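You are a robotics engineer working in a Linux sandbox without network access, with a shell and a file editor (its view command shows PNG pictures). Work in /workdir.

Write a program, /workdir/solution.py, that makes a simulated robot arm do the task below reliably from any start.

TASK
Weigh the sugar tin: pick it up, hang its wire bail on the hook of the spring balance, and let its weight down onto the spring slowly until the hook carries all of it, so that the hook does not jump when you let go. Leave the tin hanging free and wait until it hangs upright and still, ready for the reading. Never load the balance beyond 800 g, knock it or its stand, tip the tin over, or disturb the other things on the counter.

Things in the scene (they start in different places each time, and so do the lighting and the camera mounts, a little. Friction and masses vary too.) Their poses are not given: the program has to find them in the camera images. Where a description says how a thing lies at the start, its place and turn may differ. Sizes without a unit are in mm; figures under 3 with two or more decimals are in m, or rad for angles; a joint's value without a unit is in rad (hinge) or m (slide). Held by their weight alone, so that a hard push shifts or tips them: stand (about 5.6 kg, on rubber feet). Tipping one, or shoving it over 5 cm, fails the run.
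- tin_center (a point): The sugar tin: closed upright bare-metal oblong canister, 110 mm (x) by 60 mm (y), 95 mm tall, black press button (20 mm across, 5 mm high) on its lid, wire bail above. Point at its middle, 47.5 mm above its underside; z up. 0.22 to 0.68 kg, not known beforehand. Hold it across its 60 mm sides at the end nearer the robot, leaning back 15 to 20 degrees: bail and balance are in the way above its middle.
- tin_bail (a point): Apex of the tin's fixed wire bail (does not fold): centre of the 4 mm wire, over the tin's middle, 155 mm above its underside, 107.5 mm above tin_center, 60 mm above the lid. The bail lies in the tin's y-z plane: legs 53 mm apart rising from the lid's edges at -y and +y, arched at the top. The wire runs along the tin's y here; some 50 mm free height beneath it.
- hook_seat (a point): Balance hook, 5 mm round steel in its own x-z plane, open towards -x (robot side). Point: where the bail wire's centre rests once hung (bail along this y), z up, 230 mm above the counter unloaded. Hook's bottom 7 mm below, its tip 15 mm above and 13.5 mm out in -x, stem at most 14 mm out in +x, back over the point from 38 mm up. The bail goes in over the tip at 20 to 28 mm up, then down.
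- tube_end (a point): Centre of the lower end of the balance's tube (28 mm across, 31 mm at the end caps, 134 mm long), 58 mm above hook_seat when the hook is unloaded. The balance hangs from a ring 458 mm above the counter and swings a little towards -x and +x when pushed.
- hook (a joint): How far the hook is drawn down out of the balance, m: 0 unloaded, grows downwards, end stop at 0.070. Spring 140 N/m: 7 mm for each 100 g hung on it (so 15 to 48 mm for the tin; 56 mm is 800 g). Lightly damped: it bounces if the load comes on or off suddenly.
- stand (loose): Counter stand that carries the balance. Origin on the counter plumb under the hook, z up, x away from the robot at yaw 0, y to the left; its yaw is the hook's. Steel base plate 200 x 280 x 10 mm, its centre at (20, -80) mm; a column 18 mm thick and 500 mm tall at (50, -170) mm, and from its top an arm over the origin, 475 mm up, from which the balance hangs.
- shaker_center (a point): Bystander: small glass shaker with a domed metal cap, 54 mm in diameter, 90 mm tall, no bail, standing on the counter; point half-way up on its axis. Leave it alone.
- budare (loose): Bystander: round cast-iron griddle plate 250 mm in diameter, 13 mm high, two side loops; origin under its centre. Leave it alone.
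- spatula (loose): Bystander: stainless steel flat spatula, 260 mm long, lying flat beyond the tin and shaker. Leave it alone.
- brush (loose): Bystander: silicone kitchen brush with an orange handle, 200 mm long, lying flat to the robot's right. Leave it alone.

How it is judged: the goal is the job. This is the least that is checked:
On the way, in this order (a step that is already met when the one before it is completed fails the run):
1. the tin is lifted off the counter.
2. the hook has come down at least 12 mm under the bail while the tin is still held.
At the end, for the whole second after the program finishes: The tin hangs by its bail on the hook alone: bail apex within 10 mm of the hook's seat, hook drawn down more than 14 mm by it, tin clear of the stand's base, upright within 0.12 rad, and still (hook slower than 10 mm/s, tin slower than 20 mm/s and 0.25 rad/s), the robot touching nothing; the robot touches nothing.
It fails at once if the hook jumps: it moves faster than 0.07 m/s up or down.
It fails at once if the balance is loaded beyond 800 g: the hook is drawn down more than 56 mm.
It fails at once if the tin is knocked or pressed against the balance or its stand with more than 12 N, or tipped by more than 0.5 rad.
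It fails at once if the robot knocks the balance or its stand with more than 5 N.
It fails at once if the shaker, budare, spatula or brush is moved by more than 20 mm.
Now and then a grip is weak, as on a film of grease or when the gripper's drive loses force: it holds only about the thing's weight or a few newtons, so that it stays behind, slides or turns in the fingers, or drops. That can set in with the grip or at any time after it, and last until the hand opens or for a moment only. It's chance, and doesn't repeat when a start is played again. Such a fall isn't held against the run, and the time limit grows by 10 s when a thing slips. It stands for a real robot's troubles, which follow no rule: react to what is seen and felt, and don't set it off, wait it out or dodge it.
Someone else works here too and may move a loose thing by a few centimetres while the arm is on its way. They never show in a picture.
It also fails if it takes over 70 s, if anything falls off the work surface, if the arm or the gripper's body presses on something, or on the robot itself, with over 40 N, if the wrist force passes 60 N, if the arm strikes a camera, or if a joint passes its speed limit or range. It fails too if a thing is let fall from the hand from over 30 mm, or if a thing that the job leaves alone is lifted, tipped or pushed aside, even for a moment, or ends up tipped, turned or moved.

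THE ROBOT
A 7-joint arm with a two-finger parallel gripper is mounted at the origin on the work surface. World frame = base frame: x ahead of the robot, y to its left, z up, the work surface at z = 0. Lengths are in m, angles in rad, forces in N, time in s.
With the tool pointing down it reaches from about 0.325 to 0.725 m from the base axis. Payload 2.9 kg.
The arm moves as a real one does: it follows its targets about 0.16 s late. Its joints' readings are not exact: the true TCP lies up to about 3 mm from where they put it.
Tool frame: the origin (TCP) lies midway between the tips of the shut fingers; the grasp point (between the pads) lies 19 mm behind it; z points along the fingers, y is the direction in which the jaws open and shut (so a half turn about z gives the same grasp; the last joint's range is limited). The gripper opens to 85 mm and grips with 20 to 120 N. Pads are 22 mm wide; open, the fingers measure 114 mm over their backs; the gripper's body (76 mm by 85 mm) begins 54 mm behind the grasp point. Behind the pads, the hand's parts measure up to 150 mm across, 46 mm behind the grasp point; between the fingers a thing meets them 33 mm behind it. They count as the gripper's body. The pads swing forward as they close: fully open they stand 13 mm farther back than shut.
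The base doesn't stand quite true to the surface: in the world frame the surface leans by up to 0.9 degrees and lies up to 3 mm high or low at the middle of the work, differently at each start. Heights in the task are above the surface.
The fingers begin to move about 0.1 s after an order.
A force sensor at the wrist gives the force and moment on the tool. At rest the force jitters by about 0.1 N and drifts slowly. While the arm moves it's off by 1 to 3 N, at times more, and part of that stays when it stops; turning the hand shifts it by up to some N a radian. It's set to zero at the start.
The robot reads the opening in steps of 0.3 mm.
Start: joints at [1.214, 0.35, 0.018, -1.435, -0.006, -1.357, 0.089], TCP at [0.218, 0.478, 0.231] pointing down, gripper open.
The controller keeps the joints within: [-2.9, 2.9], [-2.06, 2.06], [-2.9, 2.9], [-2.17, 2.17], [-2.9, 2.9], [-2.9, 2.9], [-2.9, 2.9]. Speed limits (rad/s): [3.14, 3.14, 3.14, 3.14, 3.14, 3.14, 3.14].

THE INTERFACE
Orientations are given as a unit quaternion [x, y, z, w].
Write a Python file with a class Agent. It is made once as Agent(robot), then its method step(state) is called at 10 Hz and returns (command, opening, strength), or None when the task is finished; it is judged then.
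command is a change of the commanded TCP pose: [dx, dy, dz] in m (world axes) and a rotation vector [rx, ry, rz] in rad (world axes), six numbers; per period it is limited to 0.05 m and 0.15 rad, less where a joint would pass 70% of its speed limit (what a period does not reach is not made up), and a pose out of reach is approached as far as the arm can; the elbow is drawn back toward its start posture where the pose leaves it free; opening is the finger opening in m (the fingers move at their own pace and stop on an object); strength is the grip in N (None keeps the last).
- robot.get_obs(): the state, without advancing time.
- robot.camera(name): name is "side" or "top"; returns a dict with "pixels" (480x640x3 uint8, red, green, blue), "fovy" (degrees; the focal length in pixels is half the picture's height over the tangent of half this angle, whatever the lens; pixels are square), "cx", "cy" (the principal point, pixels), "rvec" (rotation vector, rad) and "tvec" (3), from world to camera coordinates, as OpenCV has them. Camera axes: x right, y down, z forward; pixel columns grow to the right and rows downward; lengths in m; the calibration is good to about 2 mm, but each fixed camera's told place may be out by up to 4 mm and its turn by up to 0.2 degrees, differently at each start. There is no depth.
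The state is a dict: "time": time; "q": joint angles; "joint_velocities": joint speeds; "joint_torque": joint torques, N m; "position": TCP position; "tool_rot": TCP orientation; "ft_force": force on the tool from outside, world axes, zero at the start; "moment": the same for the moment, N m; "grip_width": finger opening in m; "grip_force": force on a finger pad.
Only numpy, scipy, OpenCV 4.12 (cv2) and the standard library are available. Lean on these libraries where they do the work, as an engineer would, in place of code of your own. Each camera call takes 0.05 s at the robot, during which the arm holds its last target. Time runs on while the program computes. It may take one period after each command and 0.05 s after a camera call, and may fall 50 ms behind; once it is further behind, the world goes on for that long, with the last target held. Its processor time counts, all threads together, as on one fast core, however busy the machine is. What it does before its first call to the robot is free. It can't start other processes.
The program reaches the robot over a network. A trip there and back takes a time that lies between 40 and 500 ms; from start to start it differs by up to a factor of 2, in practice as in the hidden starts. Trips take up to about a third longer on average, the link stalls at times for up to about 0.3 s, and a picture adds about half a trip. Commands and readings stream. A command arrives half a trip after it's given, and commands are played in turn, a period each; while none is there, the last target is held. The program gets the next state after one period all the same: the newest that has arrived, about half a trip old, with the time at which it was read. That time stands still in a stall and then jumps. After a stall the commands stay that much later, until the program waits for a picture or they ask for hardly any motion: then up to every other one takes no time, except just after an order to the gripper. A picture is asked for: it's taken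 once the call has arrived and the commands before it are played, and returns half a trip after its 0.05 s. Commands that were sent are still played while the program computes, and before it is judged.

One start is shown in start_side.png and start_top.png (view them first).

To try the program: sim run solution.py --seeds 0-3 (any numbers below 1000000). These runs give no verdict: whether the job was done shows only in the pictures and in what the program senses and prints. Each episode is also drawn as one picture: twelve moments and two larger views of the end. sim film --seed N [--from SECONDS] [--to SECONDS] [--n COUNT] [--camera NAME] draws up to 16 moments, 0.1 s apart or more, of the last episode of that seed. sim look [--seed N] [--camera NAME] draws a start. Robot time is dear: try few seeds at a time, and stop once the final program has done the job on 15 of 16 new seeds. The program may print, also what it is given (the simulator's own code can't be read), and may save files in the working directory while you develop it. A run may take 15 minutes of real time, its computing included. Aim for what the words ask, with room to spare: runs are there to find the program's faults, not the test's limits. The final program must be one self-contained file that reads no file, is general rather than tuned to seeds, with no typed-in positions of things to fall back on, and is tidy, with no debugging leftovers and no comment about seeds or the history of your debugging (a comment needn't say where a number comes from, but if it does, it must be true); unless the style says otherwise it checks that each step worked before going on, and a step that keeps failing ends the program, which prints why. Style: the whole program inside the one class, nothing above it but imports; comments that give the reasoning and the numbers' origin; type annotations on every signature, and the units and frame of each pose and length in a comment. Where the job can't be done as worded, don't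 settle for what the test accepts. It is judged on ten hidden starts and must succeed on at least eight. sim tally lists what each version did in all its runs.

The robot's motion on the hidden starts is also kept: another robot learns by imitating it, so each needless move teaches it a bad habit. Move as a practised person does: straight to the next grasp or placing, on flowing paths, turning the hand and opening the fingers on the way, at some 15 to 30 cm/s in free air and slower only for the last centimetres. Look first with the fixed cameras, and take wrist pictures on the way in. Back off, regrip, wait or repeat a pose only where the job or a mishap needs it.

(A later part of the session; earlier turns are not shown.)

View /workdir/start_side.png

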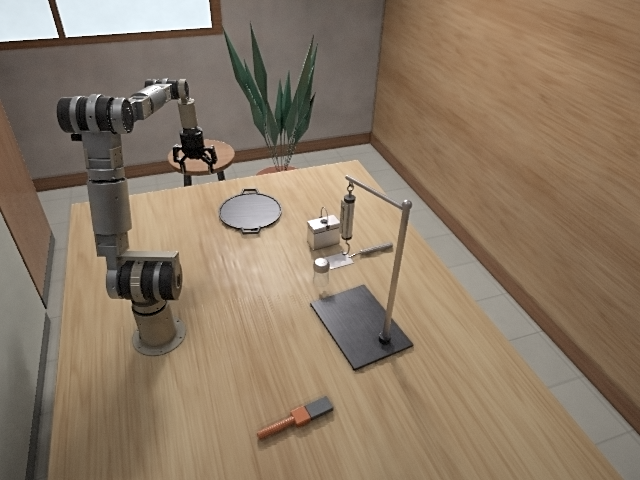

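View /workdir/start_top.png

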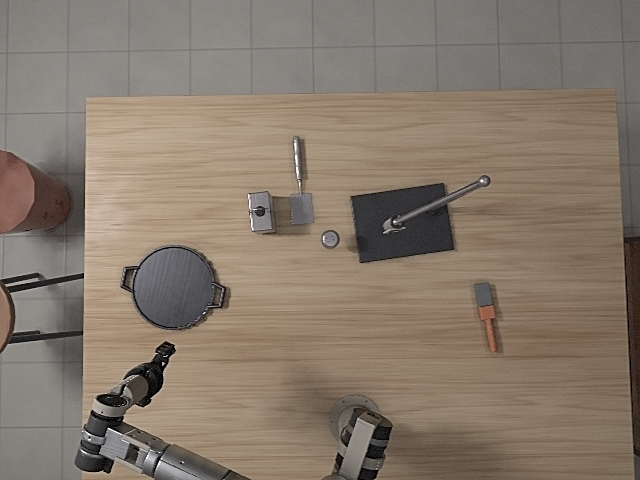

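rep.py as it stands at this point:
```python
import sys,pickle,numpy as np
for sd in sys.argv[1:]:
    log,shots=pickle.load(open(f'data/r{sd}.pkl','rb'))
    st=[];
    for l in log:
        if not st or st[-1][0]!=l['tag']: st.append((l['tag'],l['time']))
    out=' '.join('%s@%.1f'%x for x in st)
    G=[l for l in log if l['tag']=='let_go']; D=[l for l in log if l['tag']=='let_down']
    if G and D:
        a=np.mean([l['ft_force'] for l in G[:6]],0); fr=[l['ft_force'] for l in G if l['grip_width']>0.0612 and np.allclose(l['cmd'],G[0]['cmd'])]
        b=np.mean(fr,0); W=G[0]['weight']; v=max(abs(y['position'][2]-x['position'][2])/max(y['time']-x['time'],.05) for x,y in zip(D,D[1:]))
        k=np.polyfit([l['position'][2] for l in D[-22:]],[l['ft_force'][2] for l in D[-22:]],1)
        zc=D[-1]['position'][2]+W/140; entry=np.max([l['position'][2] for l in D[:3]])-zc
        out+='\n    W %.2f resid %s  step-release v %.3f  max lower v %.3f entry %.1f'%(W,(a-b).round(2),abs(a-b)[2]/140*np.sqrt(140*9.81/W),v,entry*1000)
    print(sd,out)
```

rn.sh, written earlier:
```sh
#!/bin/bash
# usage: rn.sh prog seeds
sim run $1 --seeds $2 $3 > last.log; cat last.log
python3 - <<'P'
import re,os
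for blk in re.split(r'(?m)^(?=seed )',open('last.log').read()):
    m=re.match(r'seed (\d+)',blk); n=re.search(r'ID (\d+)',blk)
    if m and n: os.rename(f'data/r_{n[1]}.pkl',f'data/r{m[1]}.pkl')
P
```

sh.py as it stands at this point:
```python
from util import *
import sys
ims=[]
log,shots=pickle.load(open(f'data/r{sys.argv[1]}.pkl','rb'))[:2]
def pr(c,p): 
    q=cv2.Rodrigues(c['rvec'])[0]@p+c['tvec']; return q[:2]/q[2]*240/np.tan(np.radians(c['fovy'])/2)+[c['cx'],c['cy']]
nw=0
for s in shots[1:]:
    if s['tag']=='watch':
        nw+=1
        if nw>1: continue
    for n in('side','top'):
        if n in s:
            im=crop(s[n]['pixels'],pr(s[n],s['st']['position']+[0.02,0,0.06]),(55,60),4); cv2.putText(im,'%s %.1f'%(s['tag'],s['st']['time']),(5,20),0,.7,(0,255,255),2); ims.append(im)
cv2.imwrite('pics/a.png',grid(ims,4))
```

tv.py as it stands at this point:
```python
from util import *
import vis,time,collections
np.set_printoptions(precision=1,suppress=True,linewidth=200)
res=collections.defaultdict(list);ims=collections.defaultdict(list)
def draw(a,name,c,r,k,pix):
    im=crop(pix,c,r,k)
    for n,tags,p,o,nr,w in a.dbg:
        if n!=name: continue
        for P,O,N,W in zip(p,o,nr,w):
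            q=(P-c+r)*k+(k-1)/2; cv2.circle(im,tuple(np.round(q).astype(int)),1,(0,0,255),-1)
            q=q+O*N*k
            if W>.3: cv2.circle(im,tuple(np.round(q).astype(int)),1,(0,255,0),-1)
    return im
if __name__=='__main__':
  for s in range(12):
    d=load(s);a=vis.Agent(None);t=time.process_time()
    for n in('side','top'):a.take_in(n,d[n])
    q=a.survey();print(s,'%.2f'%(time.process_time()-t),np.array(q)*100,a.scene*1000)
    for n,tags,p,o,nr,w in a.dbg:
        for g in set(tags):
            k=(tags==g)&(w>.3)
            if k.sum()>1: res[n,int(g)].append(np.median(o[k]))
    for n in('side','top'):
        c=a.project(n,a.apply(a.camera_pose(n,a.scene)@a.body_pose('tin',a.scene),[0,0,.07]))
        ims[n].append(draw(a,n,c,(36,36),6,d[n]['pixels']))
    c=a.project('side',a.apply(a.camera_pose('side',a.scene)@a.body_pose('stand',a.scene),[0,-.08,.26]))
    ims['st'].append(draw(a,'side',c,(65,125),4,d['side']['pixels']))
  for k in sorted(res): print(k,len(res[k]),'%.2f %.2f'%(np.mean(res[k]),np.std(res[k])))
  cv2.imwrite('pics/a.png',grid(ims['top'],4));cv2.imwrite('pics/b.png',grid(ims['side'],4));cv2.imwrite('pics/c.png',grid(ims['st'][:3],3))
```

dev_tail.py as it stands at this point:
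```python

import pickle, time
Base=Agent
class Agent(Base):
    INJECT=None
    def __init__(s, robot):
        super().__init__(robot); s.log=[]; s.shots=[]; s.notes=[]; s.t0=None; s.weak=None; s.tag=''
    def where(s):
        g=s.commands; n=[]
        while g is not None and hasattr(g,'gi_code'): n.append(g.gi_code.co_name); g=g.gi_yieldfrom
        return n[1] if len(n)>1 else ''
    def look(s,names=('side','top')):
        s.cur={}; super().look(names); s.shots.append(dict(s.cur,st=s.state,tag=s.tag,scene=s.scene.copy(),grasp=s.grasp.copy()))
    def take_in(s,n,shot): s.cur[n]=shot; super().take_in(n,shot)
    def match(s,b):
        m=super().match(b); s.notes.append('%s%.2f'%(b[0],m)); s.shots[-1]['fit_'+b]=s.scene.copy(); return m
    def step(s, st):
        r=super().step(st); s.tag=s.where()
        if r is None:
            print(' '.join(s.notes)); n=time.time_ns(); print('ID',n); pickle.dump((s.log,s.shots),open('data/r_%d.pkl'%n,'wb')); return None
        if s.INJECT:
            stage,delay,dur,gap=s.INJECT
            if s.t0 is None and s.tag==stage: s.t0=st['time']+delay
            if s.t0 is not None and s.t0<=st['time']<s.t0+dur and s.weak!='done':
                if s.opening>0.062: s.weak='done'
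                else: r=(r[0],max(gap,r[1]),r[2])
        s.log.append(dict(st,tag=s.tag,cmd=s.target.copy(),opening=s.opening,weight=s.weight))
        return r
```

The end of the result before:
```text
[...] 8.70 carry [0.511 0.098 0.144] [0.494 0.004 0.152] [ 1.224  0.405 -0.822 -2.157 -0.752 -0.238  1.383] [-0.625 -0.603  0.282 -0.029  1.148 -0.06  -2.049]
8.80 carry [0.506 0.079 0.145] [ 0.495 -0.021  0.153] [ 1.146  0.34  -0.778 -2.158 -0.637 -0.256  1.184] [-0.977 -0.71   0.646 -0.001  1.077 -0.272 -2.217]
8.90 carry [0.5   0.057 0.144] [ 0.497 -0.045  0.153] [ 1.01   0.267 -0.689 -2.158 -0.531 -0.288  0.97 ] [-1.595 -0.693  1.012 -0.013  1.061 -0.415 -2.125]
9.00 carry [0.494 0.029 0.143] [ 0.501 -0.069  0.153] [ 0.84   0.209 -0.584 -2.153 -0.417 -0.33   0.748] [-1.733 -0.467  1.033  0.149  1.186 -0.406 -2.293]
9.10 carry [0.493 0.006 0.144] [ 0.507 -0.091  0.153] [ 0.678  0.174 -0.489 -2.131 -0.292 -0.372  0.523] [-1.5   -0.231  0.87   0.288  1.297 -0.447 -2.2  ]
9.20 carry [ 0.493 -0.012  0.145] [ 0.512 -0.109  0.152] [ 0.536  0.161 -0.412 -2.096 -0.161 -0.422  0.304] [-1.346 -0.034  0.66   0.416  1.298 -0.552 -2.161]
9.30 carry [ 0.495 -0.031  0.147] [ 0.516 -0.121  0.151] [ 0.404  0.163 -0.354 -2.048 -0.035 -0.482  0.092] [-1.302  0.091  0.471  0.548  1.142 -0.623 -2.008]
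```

```bash
cd /workdir; awk 'length>100' solution.py; sim run solution.py --seeds 200-207 | tee f2.log | grep -v drawn
```

```text
seed 200: ran (20.92 s, 0.39 s of it while the program computed)
  peaks (forces smoothed over 0.04 s; joint_speed as a share of its limit): {'wrist_N': 6.51, 'joint_speed': 0.21}
  printed:
    The tin hangs still, 0.00 rad from upright, and draws the hook down 23 mm: about 327 g.
seed 201: ran (23.07 s, 0.44 s of it while the program computed)
  peaks (forces smoothed over 0.04 s; joint_speed as a share of its limit): {'wrist_N': 5.71, 'joint_speed': 0.26}
  printed:
    The tin hangs still, 0.01 rad from upright, and draws the hook down 32 mm: about 457 g.
seed 202: ran (22.82 s, 0.42 s of it while the program computed)
  peaks (forces smoothed over 0.04 s; joint_speed as a share of its limit): {'wrist_N': 5.66, 'joint_speed': 0.2}
  printed:
    The tin hangs still, 0.02 rad from upright, and draws the hook down 32 mm: about 461 g.
seed 203: ran (22.65 s, 0.34 s of it while the program computed)
  peaks (forces smoothed over 0.04 s; joint_speed as a share of its limit): {'wrist_N': 4.9, 'joint_speed': 0.16}; upsets: ['tin was moved 23 mm at 2.7 s']
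  printed:
    The tin hangs still, 0.01 rad from upright, and draws the hook down 28 mm: about 400 g.
seed 204: ran (21.73 s, 0.32 s of it while the program computed)
  peaks (forces smoothed over 0.04 s; joint_speed as a share of its limit): {'wrist_N': 8.04, 'joint_speed': 0.3}
  printed:
    The tin hangs still, 0.01 rad from upright, and draws the hook down 48 mm: about 679 g.
seed 205: ran (22.49 s, 0.37 s of it while the program computed)
  peaks (forces smoothed over 0.04 s; joint_speed as a share of its limit): {'wrist_N': 10.66, 'joint_speed': 0.49}; upsets: ['tin was moved 21 mm at 2.5 s']
  printed:
    The tin hangs still, 0.02 rad from upright, and draws the hook down 48 mm: about 682 g.
seed 206: ran (23.34 s, 0.38 s of it while the program computed)
  peaks (forces smoothed over 0.04 s; joint_speed as a share of its limit): {'wrist_N': 12.58, 'joint_speed': 0.21}; upsets: ['tin was moved 22 mm at 2.1 s']
  printed:
    The tin hangs still, 0.01 rad from upright, and draws the hook down 38 mm: about 538 g.
seed 207: ran (22.23 s, 0.35 s of it while the program computed)
  peaks (forces smoothed over 0.04 s; joint_speed as a share of its limit): {'wrist_N': 5.63, 'joint_speed': 0.36}; upsets: ['tin was moved 16 mm at 2.1 s']
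  printed:
    The tin hangs still, 0.02 rad from upright, and draws the hook down 28 mm: about 404 g.
8 run
```

```bash
cd /workdir; sim run solution.py --seeds 208-215 | tee f3.log | grep -v drawn; python3 - <<'E'
import re,cv2,numpy as np
P=re.findall(r'picture: (\S+)',open('f2.log').read()+open('f3.log').read())
ims=[]
for p in P:
    im=cv2.imread(p); a=cv2.resize(im[60:200,80:230],(290,270),interpolation=cv2.INTER_CUBIC); b=im[810:1080,770:1070]; x=np.hstack([a,b]).copy(); cv2.putText(x,p[-7:-4],(5,20),0,.7,(0,0,255),2); ims.append(x)
ims+= [ims[0]*0]*2
cv2.imwrite('pics/ends.png',np.vstack([np.hstack(ims[i:i+3]) for i in range(0,18,3)]))
E
```

View /workdir/pics/ends.png

```text
seed 208: ran (22.4 s, 0.38 s of it while the program computed)
  peaks (forces smoothed over 0.04 s; joint_speed as a share of its limit): {'wrist_N': 12.15, 'joint_speed': 0.16}
  printed:
    The tin hangs still, 0.01 rad from upright, and draws the hook down 43 mm: about 609 g.
seed 209: ran (23.08 s, 0.39 s of it while the program computed)
  peaks (forces smoothed over 0.04 s; joint_speed as a share of its limit): {'wrist_N': 13.44, 'joint_speed': 0.16}
  printed:
    The tin hangs still, 0.01 rad from upright, and draws the hook down 37 mm: about 529 g.
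seed 210: ran (23.04 s, 0.38 s of it while the program computed)
  peaks (forces smoothed over 0.04 s; joint_speed as a share of its limit): {'wrist_N': 11.09, 'joint_speed': 0.29}; upsets: ['tin was moved 23 mm at 2.5 s']
  printed:
    The tin hangs still, 0.01 rad from upright, and draws the hook down 42 mm: about 604 g.
seed 211: ran (24.42 s, 0.36 s of it while the program computed)
  peaks (forces smoothed over 0.04 s; joint_speed as a share of its limit): {'wrist_N': 9.26, 'joint_speed': 0.31}; upsets: ['tin was moved 22 mm at 2.5 s']
  printed:
    8.1 s: the wrist feels a force that should not be there.
    The tin hangs still, 0.01 rad from upright, and draws the hook down 21 mm: about 304 g.
seed 212: ran (21.18 s, 0.35 s of it while the program computed)
  peaks (forces smoothed over 0.04 s; joint_speed as a share of its limit): {'wrist_N': 6.95, 'joint_speed': 0.46}
  printed:
    The tin hangs still, 0.02 rad from upright, and draws the hook down 20 mm: about 289 g.
seed 213: ran (21.68 s, 0.36 s of it while the program computed)
  peaks (forces smoothed over 0.04 s; joint_speed as a share of its limit): {'wrist_N': 8.32, 'joint_speed': 0.39}
  printed:
    The tin hangs still, 0.02 rad from upright, and draws the hook down 25 mm: about 357 g.
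seed 214: ran (21.58 s, 0.37 s of it while the program computed)
  peaks (forces smoothed over 0.04 s; joint_speed as a share of its limit): {'wrist_N': 4.47, 'joint_speed': 0.52}; upsets: ['tin was moved 24 mm at 2.2 s']
  printed:
    The tin hangs still, 0.02 rad from upright, and draws the hook down 21 mm: about 298 g.
seed 215: ran (21.45 s, 0.39 s of it while the program computed)
  peaks (forces smoothed over 0.04 s; joint_speed as a share of its limit): {'wrist_N': 8.33, 'joint_speed': 0.25}; upsets: ['tin was moved 25 mm at 2.0 s']
  printed:
    The tin hangs still, 0.02 rad from upright, and draws the hook down 17 mm: about 247 g.
8 run
```

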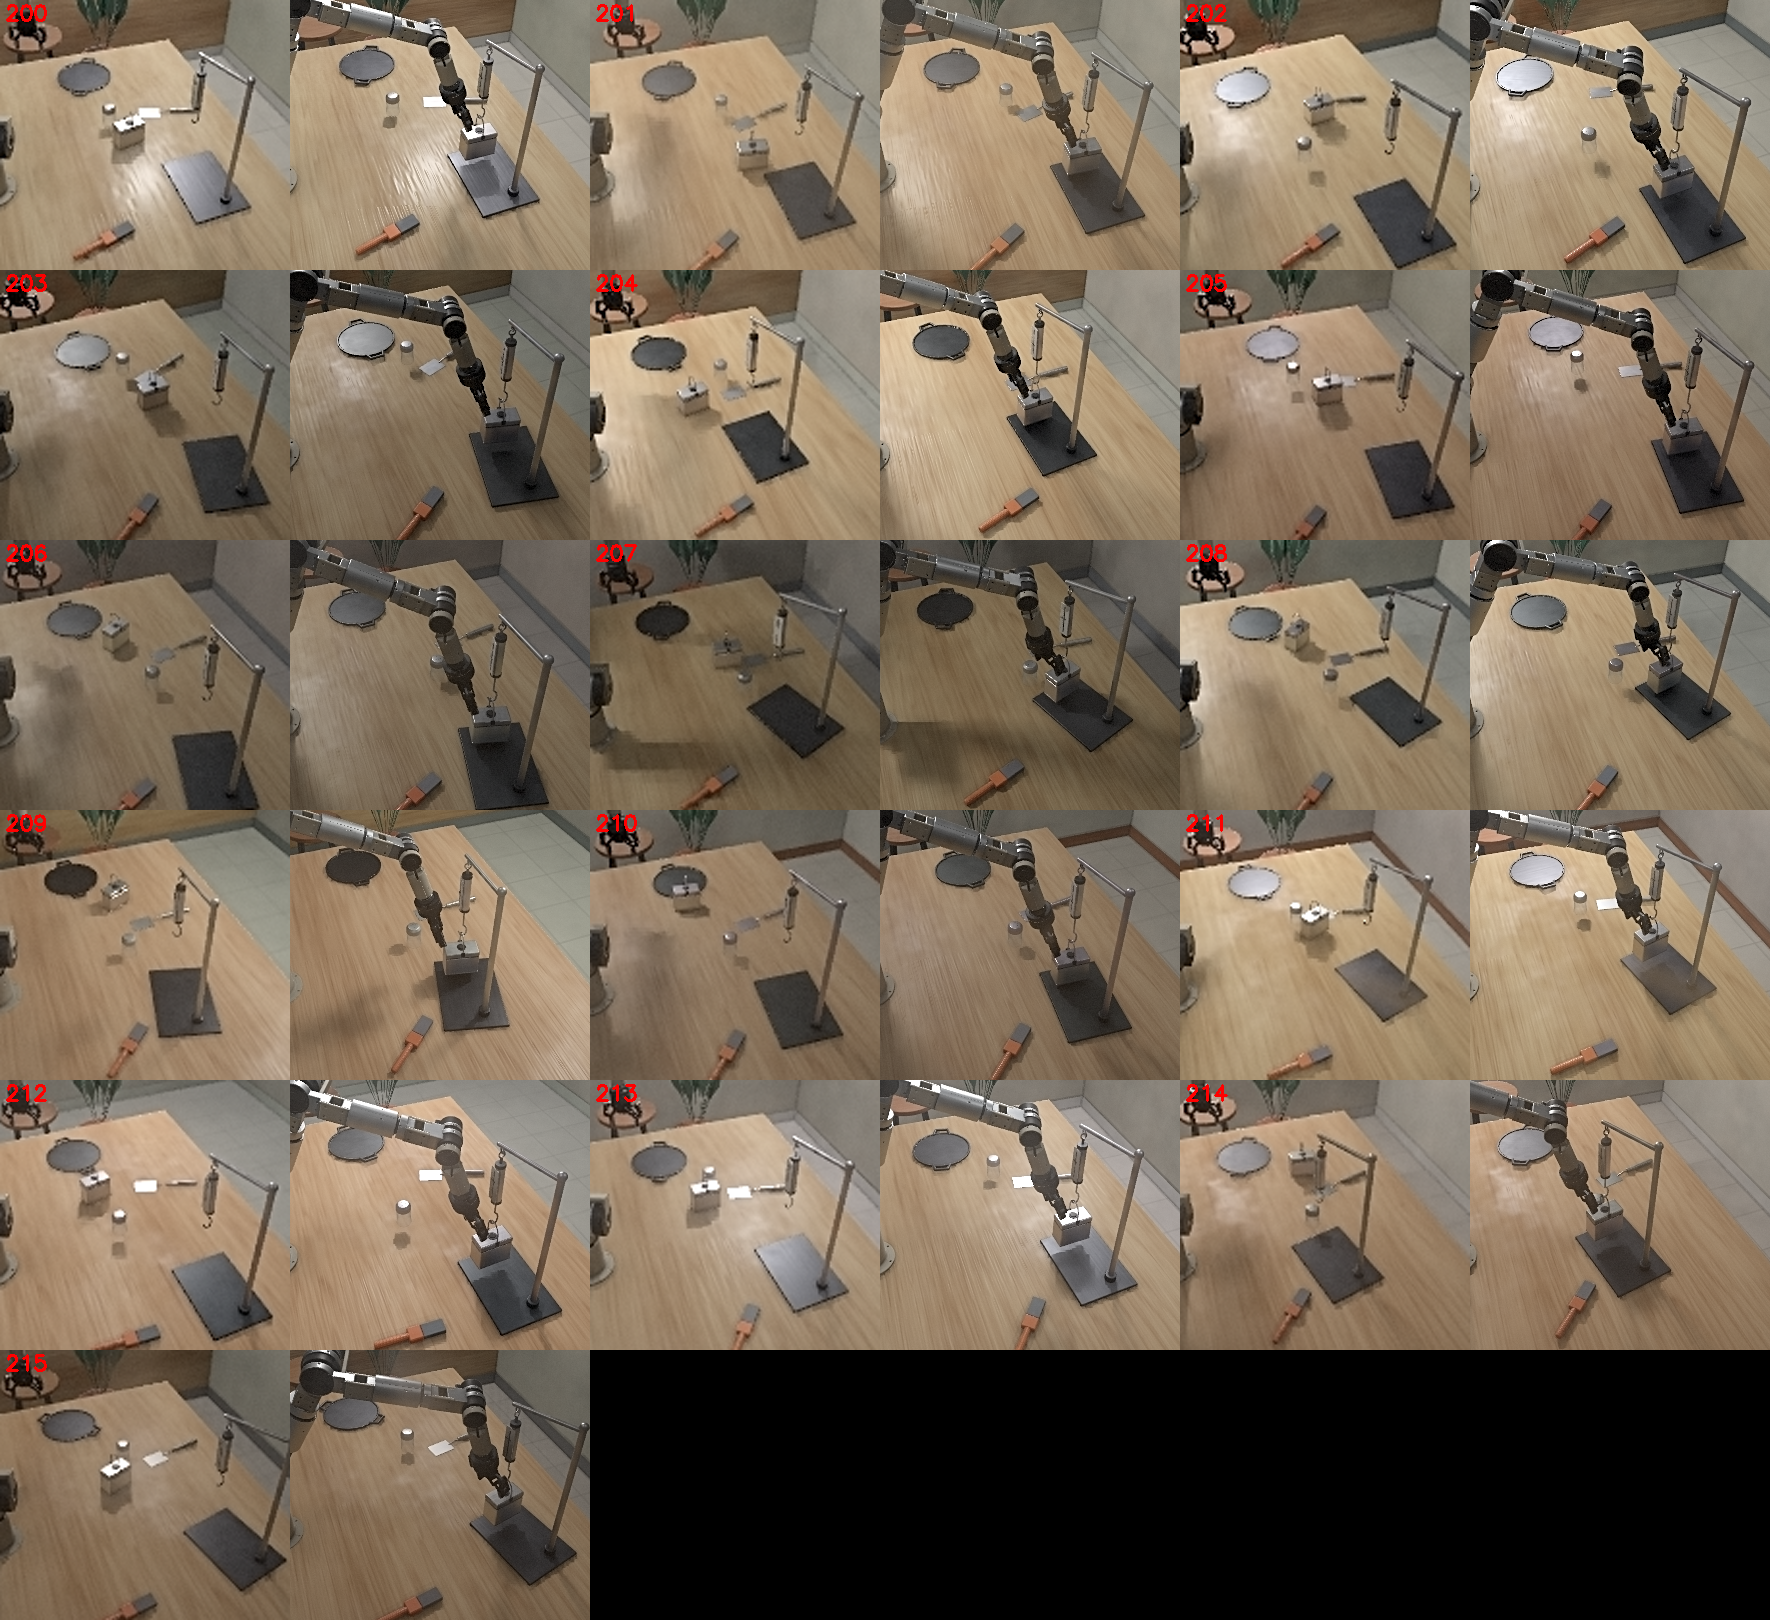

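```bash
cd /workdir; sim film --seed 211 --from 7.2 --to 8.7 --n 16 --camera side; python3 - <<'E'
import re,cv2,numpy as np,glob
P={p[-7:-4]:p for p in re.findall(r'picture: (\S+)',open('f2.log').read()+open('f3.log').read())}
cv2.imwrite('pics/a.png',np.hstack([cv2.imread(P[k])[675:,:600] for k in('204','214','211')]))
im=cv2.imread(glob.glob('pics/part_*_211.png')[0]); 
cv2.imwrite('pics/b.png',np.vstack([np.hstack([cv2.resize(im[r*225+70:r*225+170,c*300+110:c*300+220],None,fx=3.6,fy=3.6,interpolation=cv2.INTER_CUBIC) for c in range(4)]) for r in range(4)]))
E
sim tally solution.py; grep -n -i -E "seed|debug" solution.py
```

View /workdir/pics/a.png

View /workdir/pics/b.png

```text
picture: /workdir/pics/part_1_211.png
versions 1-9: 45 runs
version 10, inj.py: 1 runs, on seeds 6; peak wrist force 10 N, highest fall 59 mm, largest shift of a thing to be left alone 0 mm
version 11, inj.py: 1 runs, on seeds 11; peak wrist force 7 N, highest fall 76 mm, largest shift of a thing to be left alone 0 mm
version 12, inj.py: 1 runs, on seeds 13; peak wrist force 7 N, highest fall 61 mm, largest shift of a thing to be left alone 0 mm
version 13, inj.py: 1 runs, on seeds 15; peak wrist force 7 N, highest fall 0 mm, largest shift of a thing to be left alone 0 mm
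version 14, inj.py: 1 runs, on seeds 13; peak wrist force 7 N, highest fall 52 mm, largest shift of a thing to be left alone 0 mm
version 15, inj.py: 1 runs, on seeds 12; peak wrist force 8 N, highest fall 0 mm, largest shift of a thing to be left alone 0 mm
version 16, inj.py: 1 runs, on seeds 9; peak wrist force 12 N, highest fall 26 mm, largest shift of a thing to be left alone 0 mm
version 17, solution.py: 8 runs, on seeds 100-107; peak wrist force 19 N, highest fall 0 mm, largest shift of a thing to be left alone 0 mm
version 18, dev.py: 1 runs, on seeds 106; peak wrist force 10 N, highest fall 0 mm, largest shift of a thing to be left alone 0 mm
version 19, inj.py: 1 runs, on seeds 1; peak wrist force 8 N, highest fall 1 mm, largest shift of a thing to be left alone 0 mm
version 20, inj.py: 1 runs, on seeds 3; peak wrist force 8 N, highest fall 0 mm, largest shift of a thing to be left alone 143 mm
version 21, solution.py as it stands: 16 runs, on seeds 200-215; peak wrist force 13 N, highest fall 0 mm, largest shift of a thing to be left alone 0 mm
```

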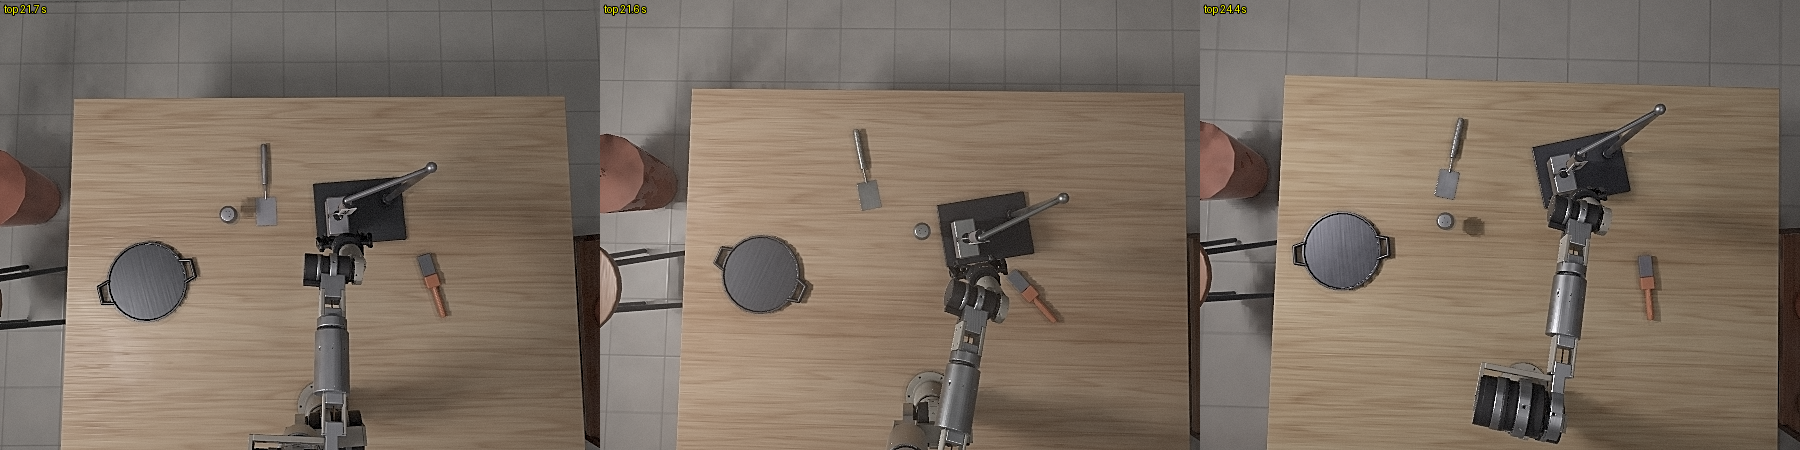

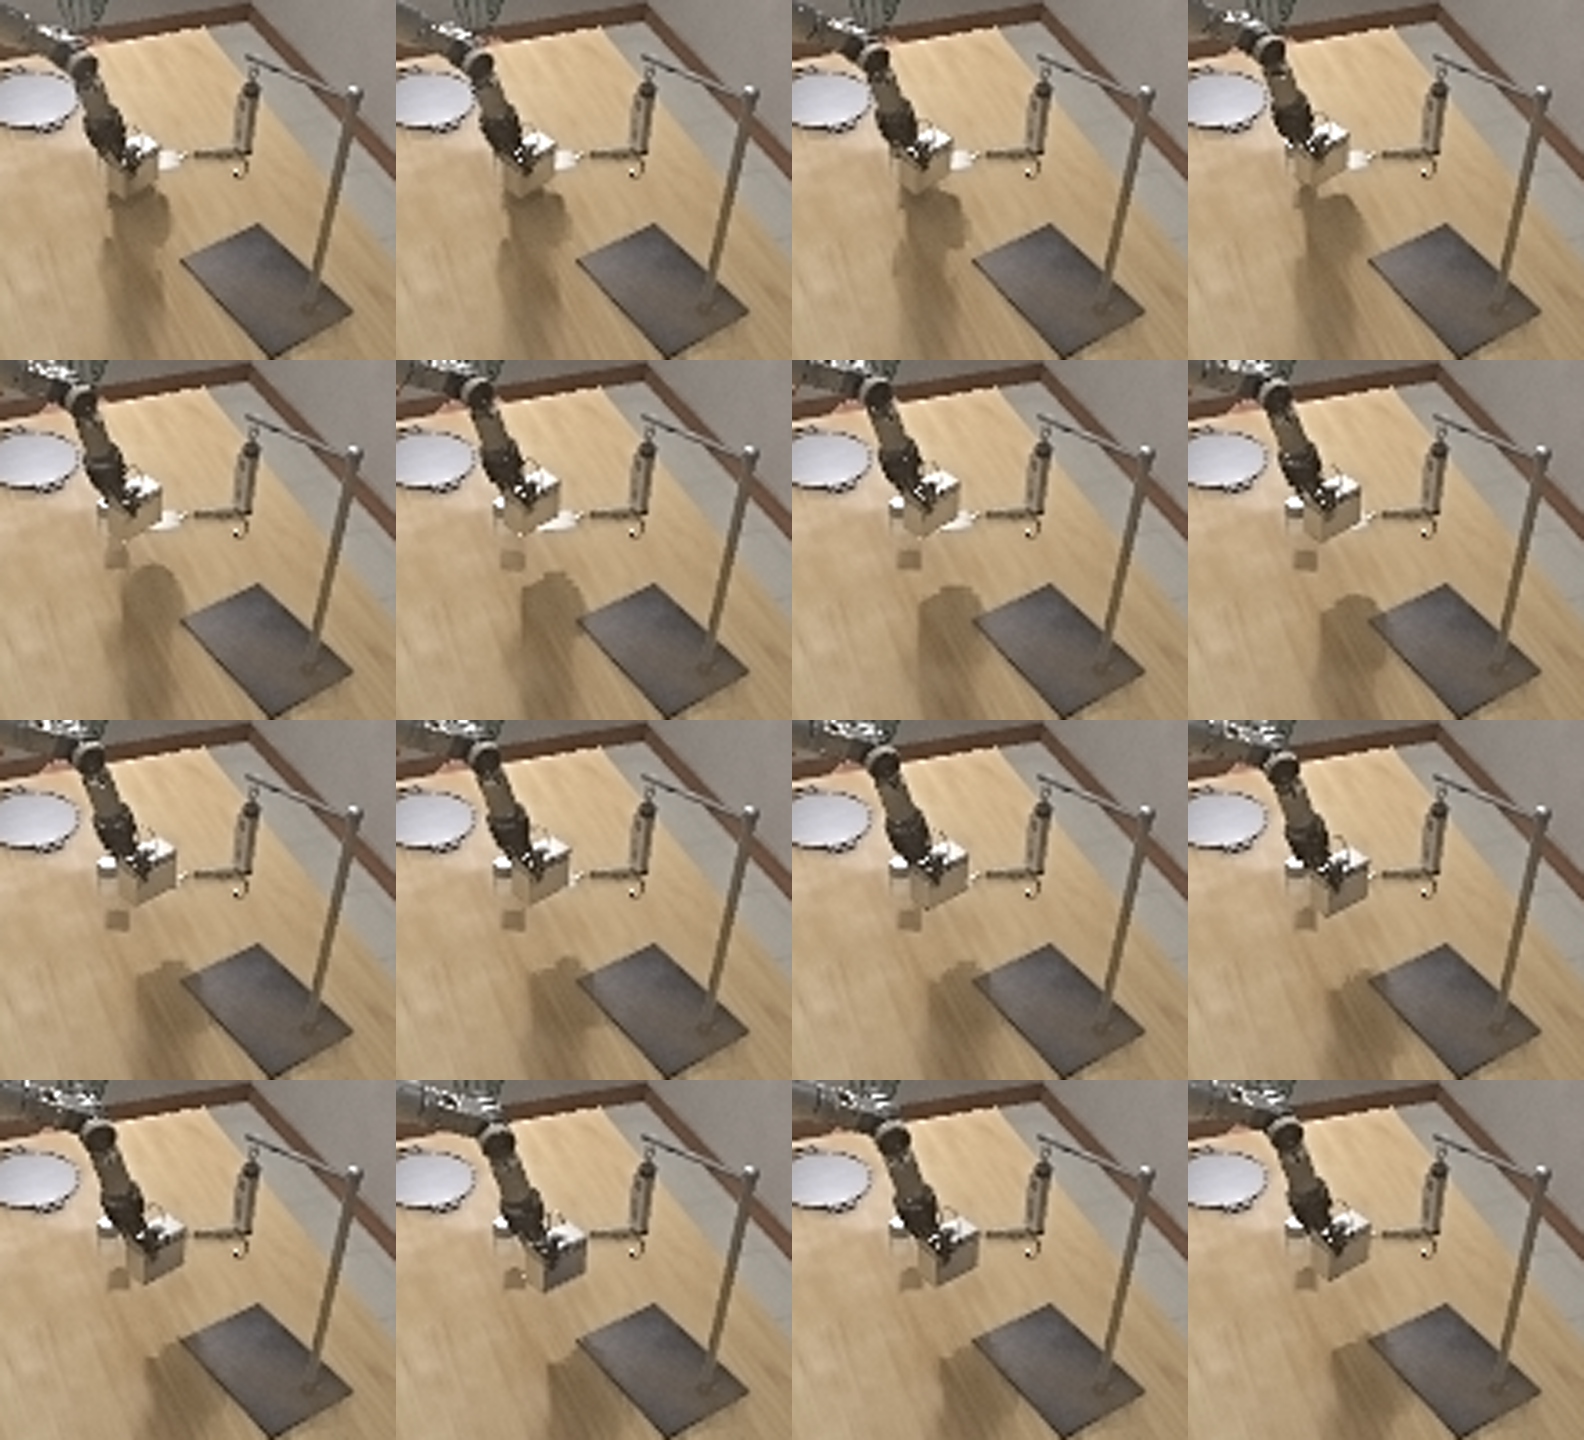

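```bash
cd /workdir; for c in "0.0603 5" "0.0601 14"; do set -- $c; cat solution.py dev_tail.py | sed "s/INJECT=None/INJECT=('pick_up',0.1,99,$1)/; s/if s.t0 is None and s.tag==stage:/if s.t0 is None and st['grip_force']>35:/" > inj.py; ./rn.sh inj.py $2 | grep -v -e ID -e drawn; python3 rep.py $2; done; sim tally solution.py | tail -3
```

```text
seed 5: ran (29.74 s, 0.32 s of it while the program computed)
  peaks (forces smoothed over 0.04 s; joint_speed as a share of its limit): {'wrist_N': 10.06, 'joint_speed': 0.33}
  printed:
    6.3 s: the grip has gone weak.
    The tin hangs still, 0.04 rad from upright, and draws the hook down 43 mm: about 609 g.
    t0.87 s0.86 t0.86 t0.84 t0.84 t0.89 t0.84 t0.84 s0.86 s0.85 t0.88 t0.87 t0.84
1 run
5 approach@0.0 pick_up@3.5 recover@6.3 pick_up@7.6 carry@10.9 thread_on@12.7 let_down@14.5 let_go@18.7 watch@22.6
    W 6.04 resid [-0.53 -0.29 -0.07]  step-release v 0.008  max lower v 0.033 entry 26.5
seed 14: ran (22.44 s, 0.34 s of it while the program computed)
  peaks (forces smoothed over 0.04 s; joint_speed as a share of its limit): {'wrist_N': 8.8, 'joint_speed': 0.25}
  printed:
    The tin hangs still, 0.01 rad from upright, and draws the hook down 16 mm: about 229 g.
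    t0.81 s0.84 t0.79 t0.79 t0.81 s0.84 s0.82 t0.90 t0.90 t0.89
1 run
14 approach@0.0 pick_up@3.0 carry@6.9 thread_on@9.0 let_down@10.8 let_go@13.6 watch@19.2
    W 2.44 resid [-0.13  0.27 -0.03]  step-release v 0.005  max lower v 0.030 entry 22.8
version 21, solution.py as it stands: 16 runs, on seeds 200-215; peak wrist force 13 N, highest fall 0 mm, largest shift of a thing to be left alone 0 mm
version 22, inj.py: 1 runs, on seeds 5; peak wrist force 10 N, highest fall 0 mm, largest shift of a thing to be left alone 0 mm
version 23, inj.py: 1 runs, on seeds 14; peak wrist force 9 N, highest fall 0 mm, largest shift of a thing to be left alone 0 mm
```

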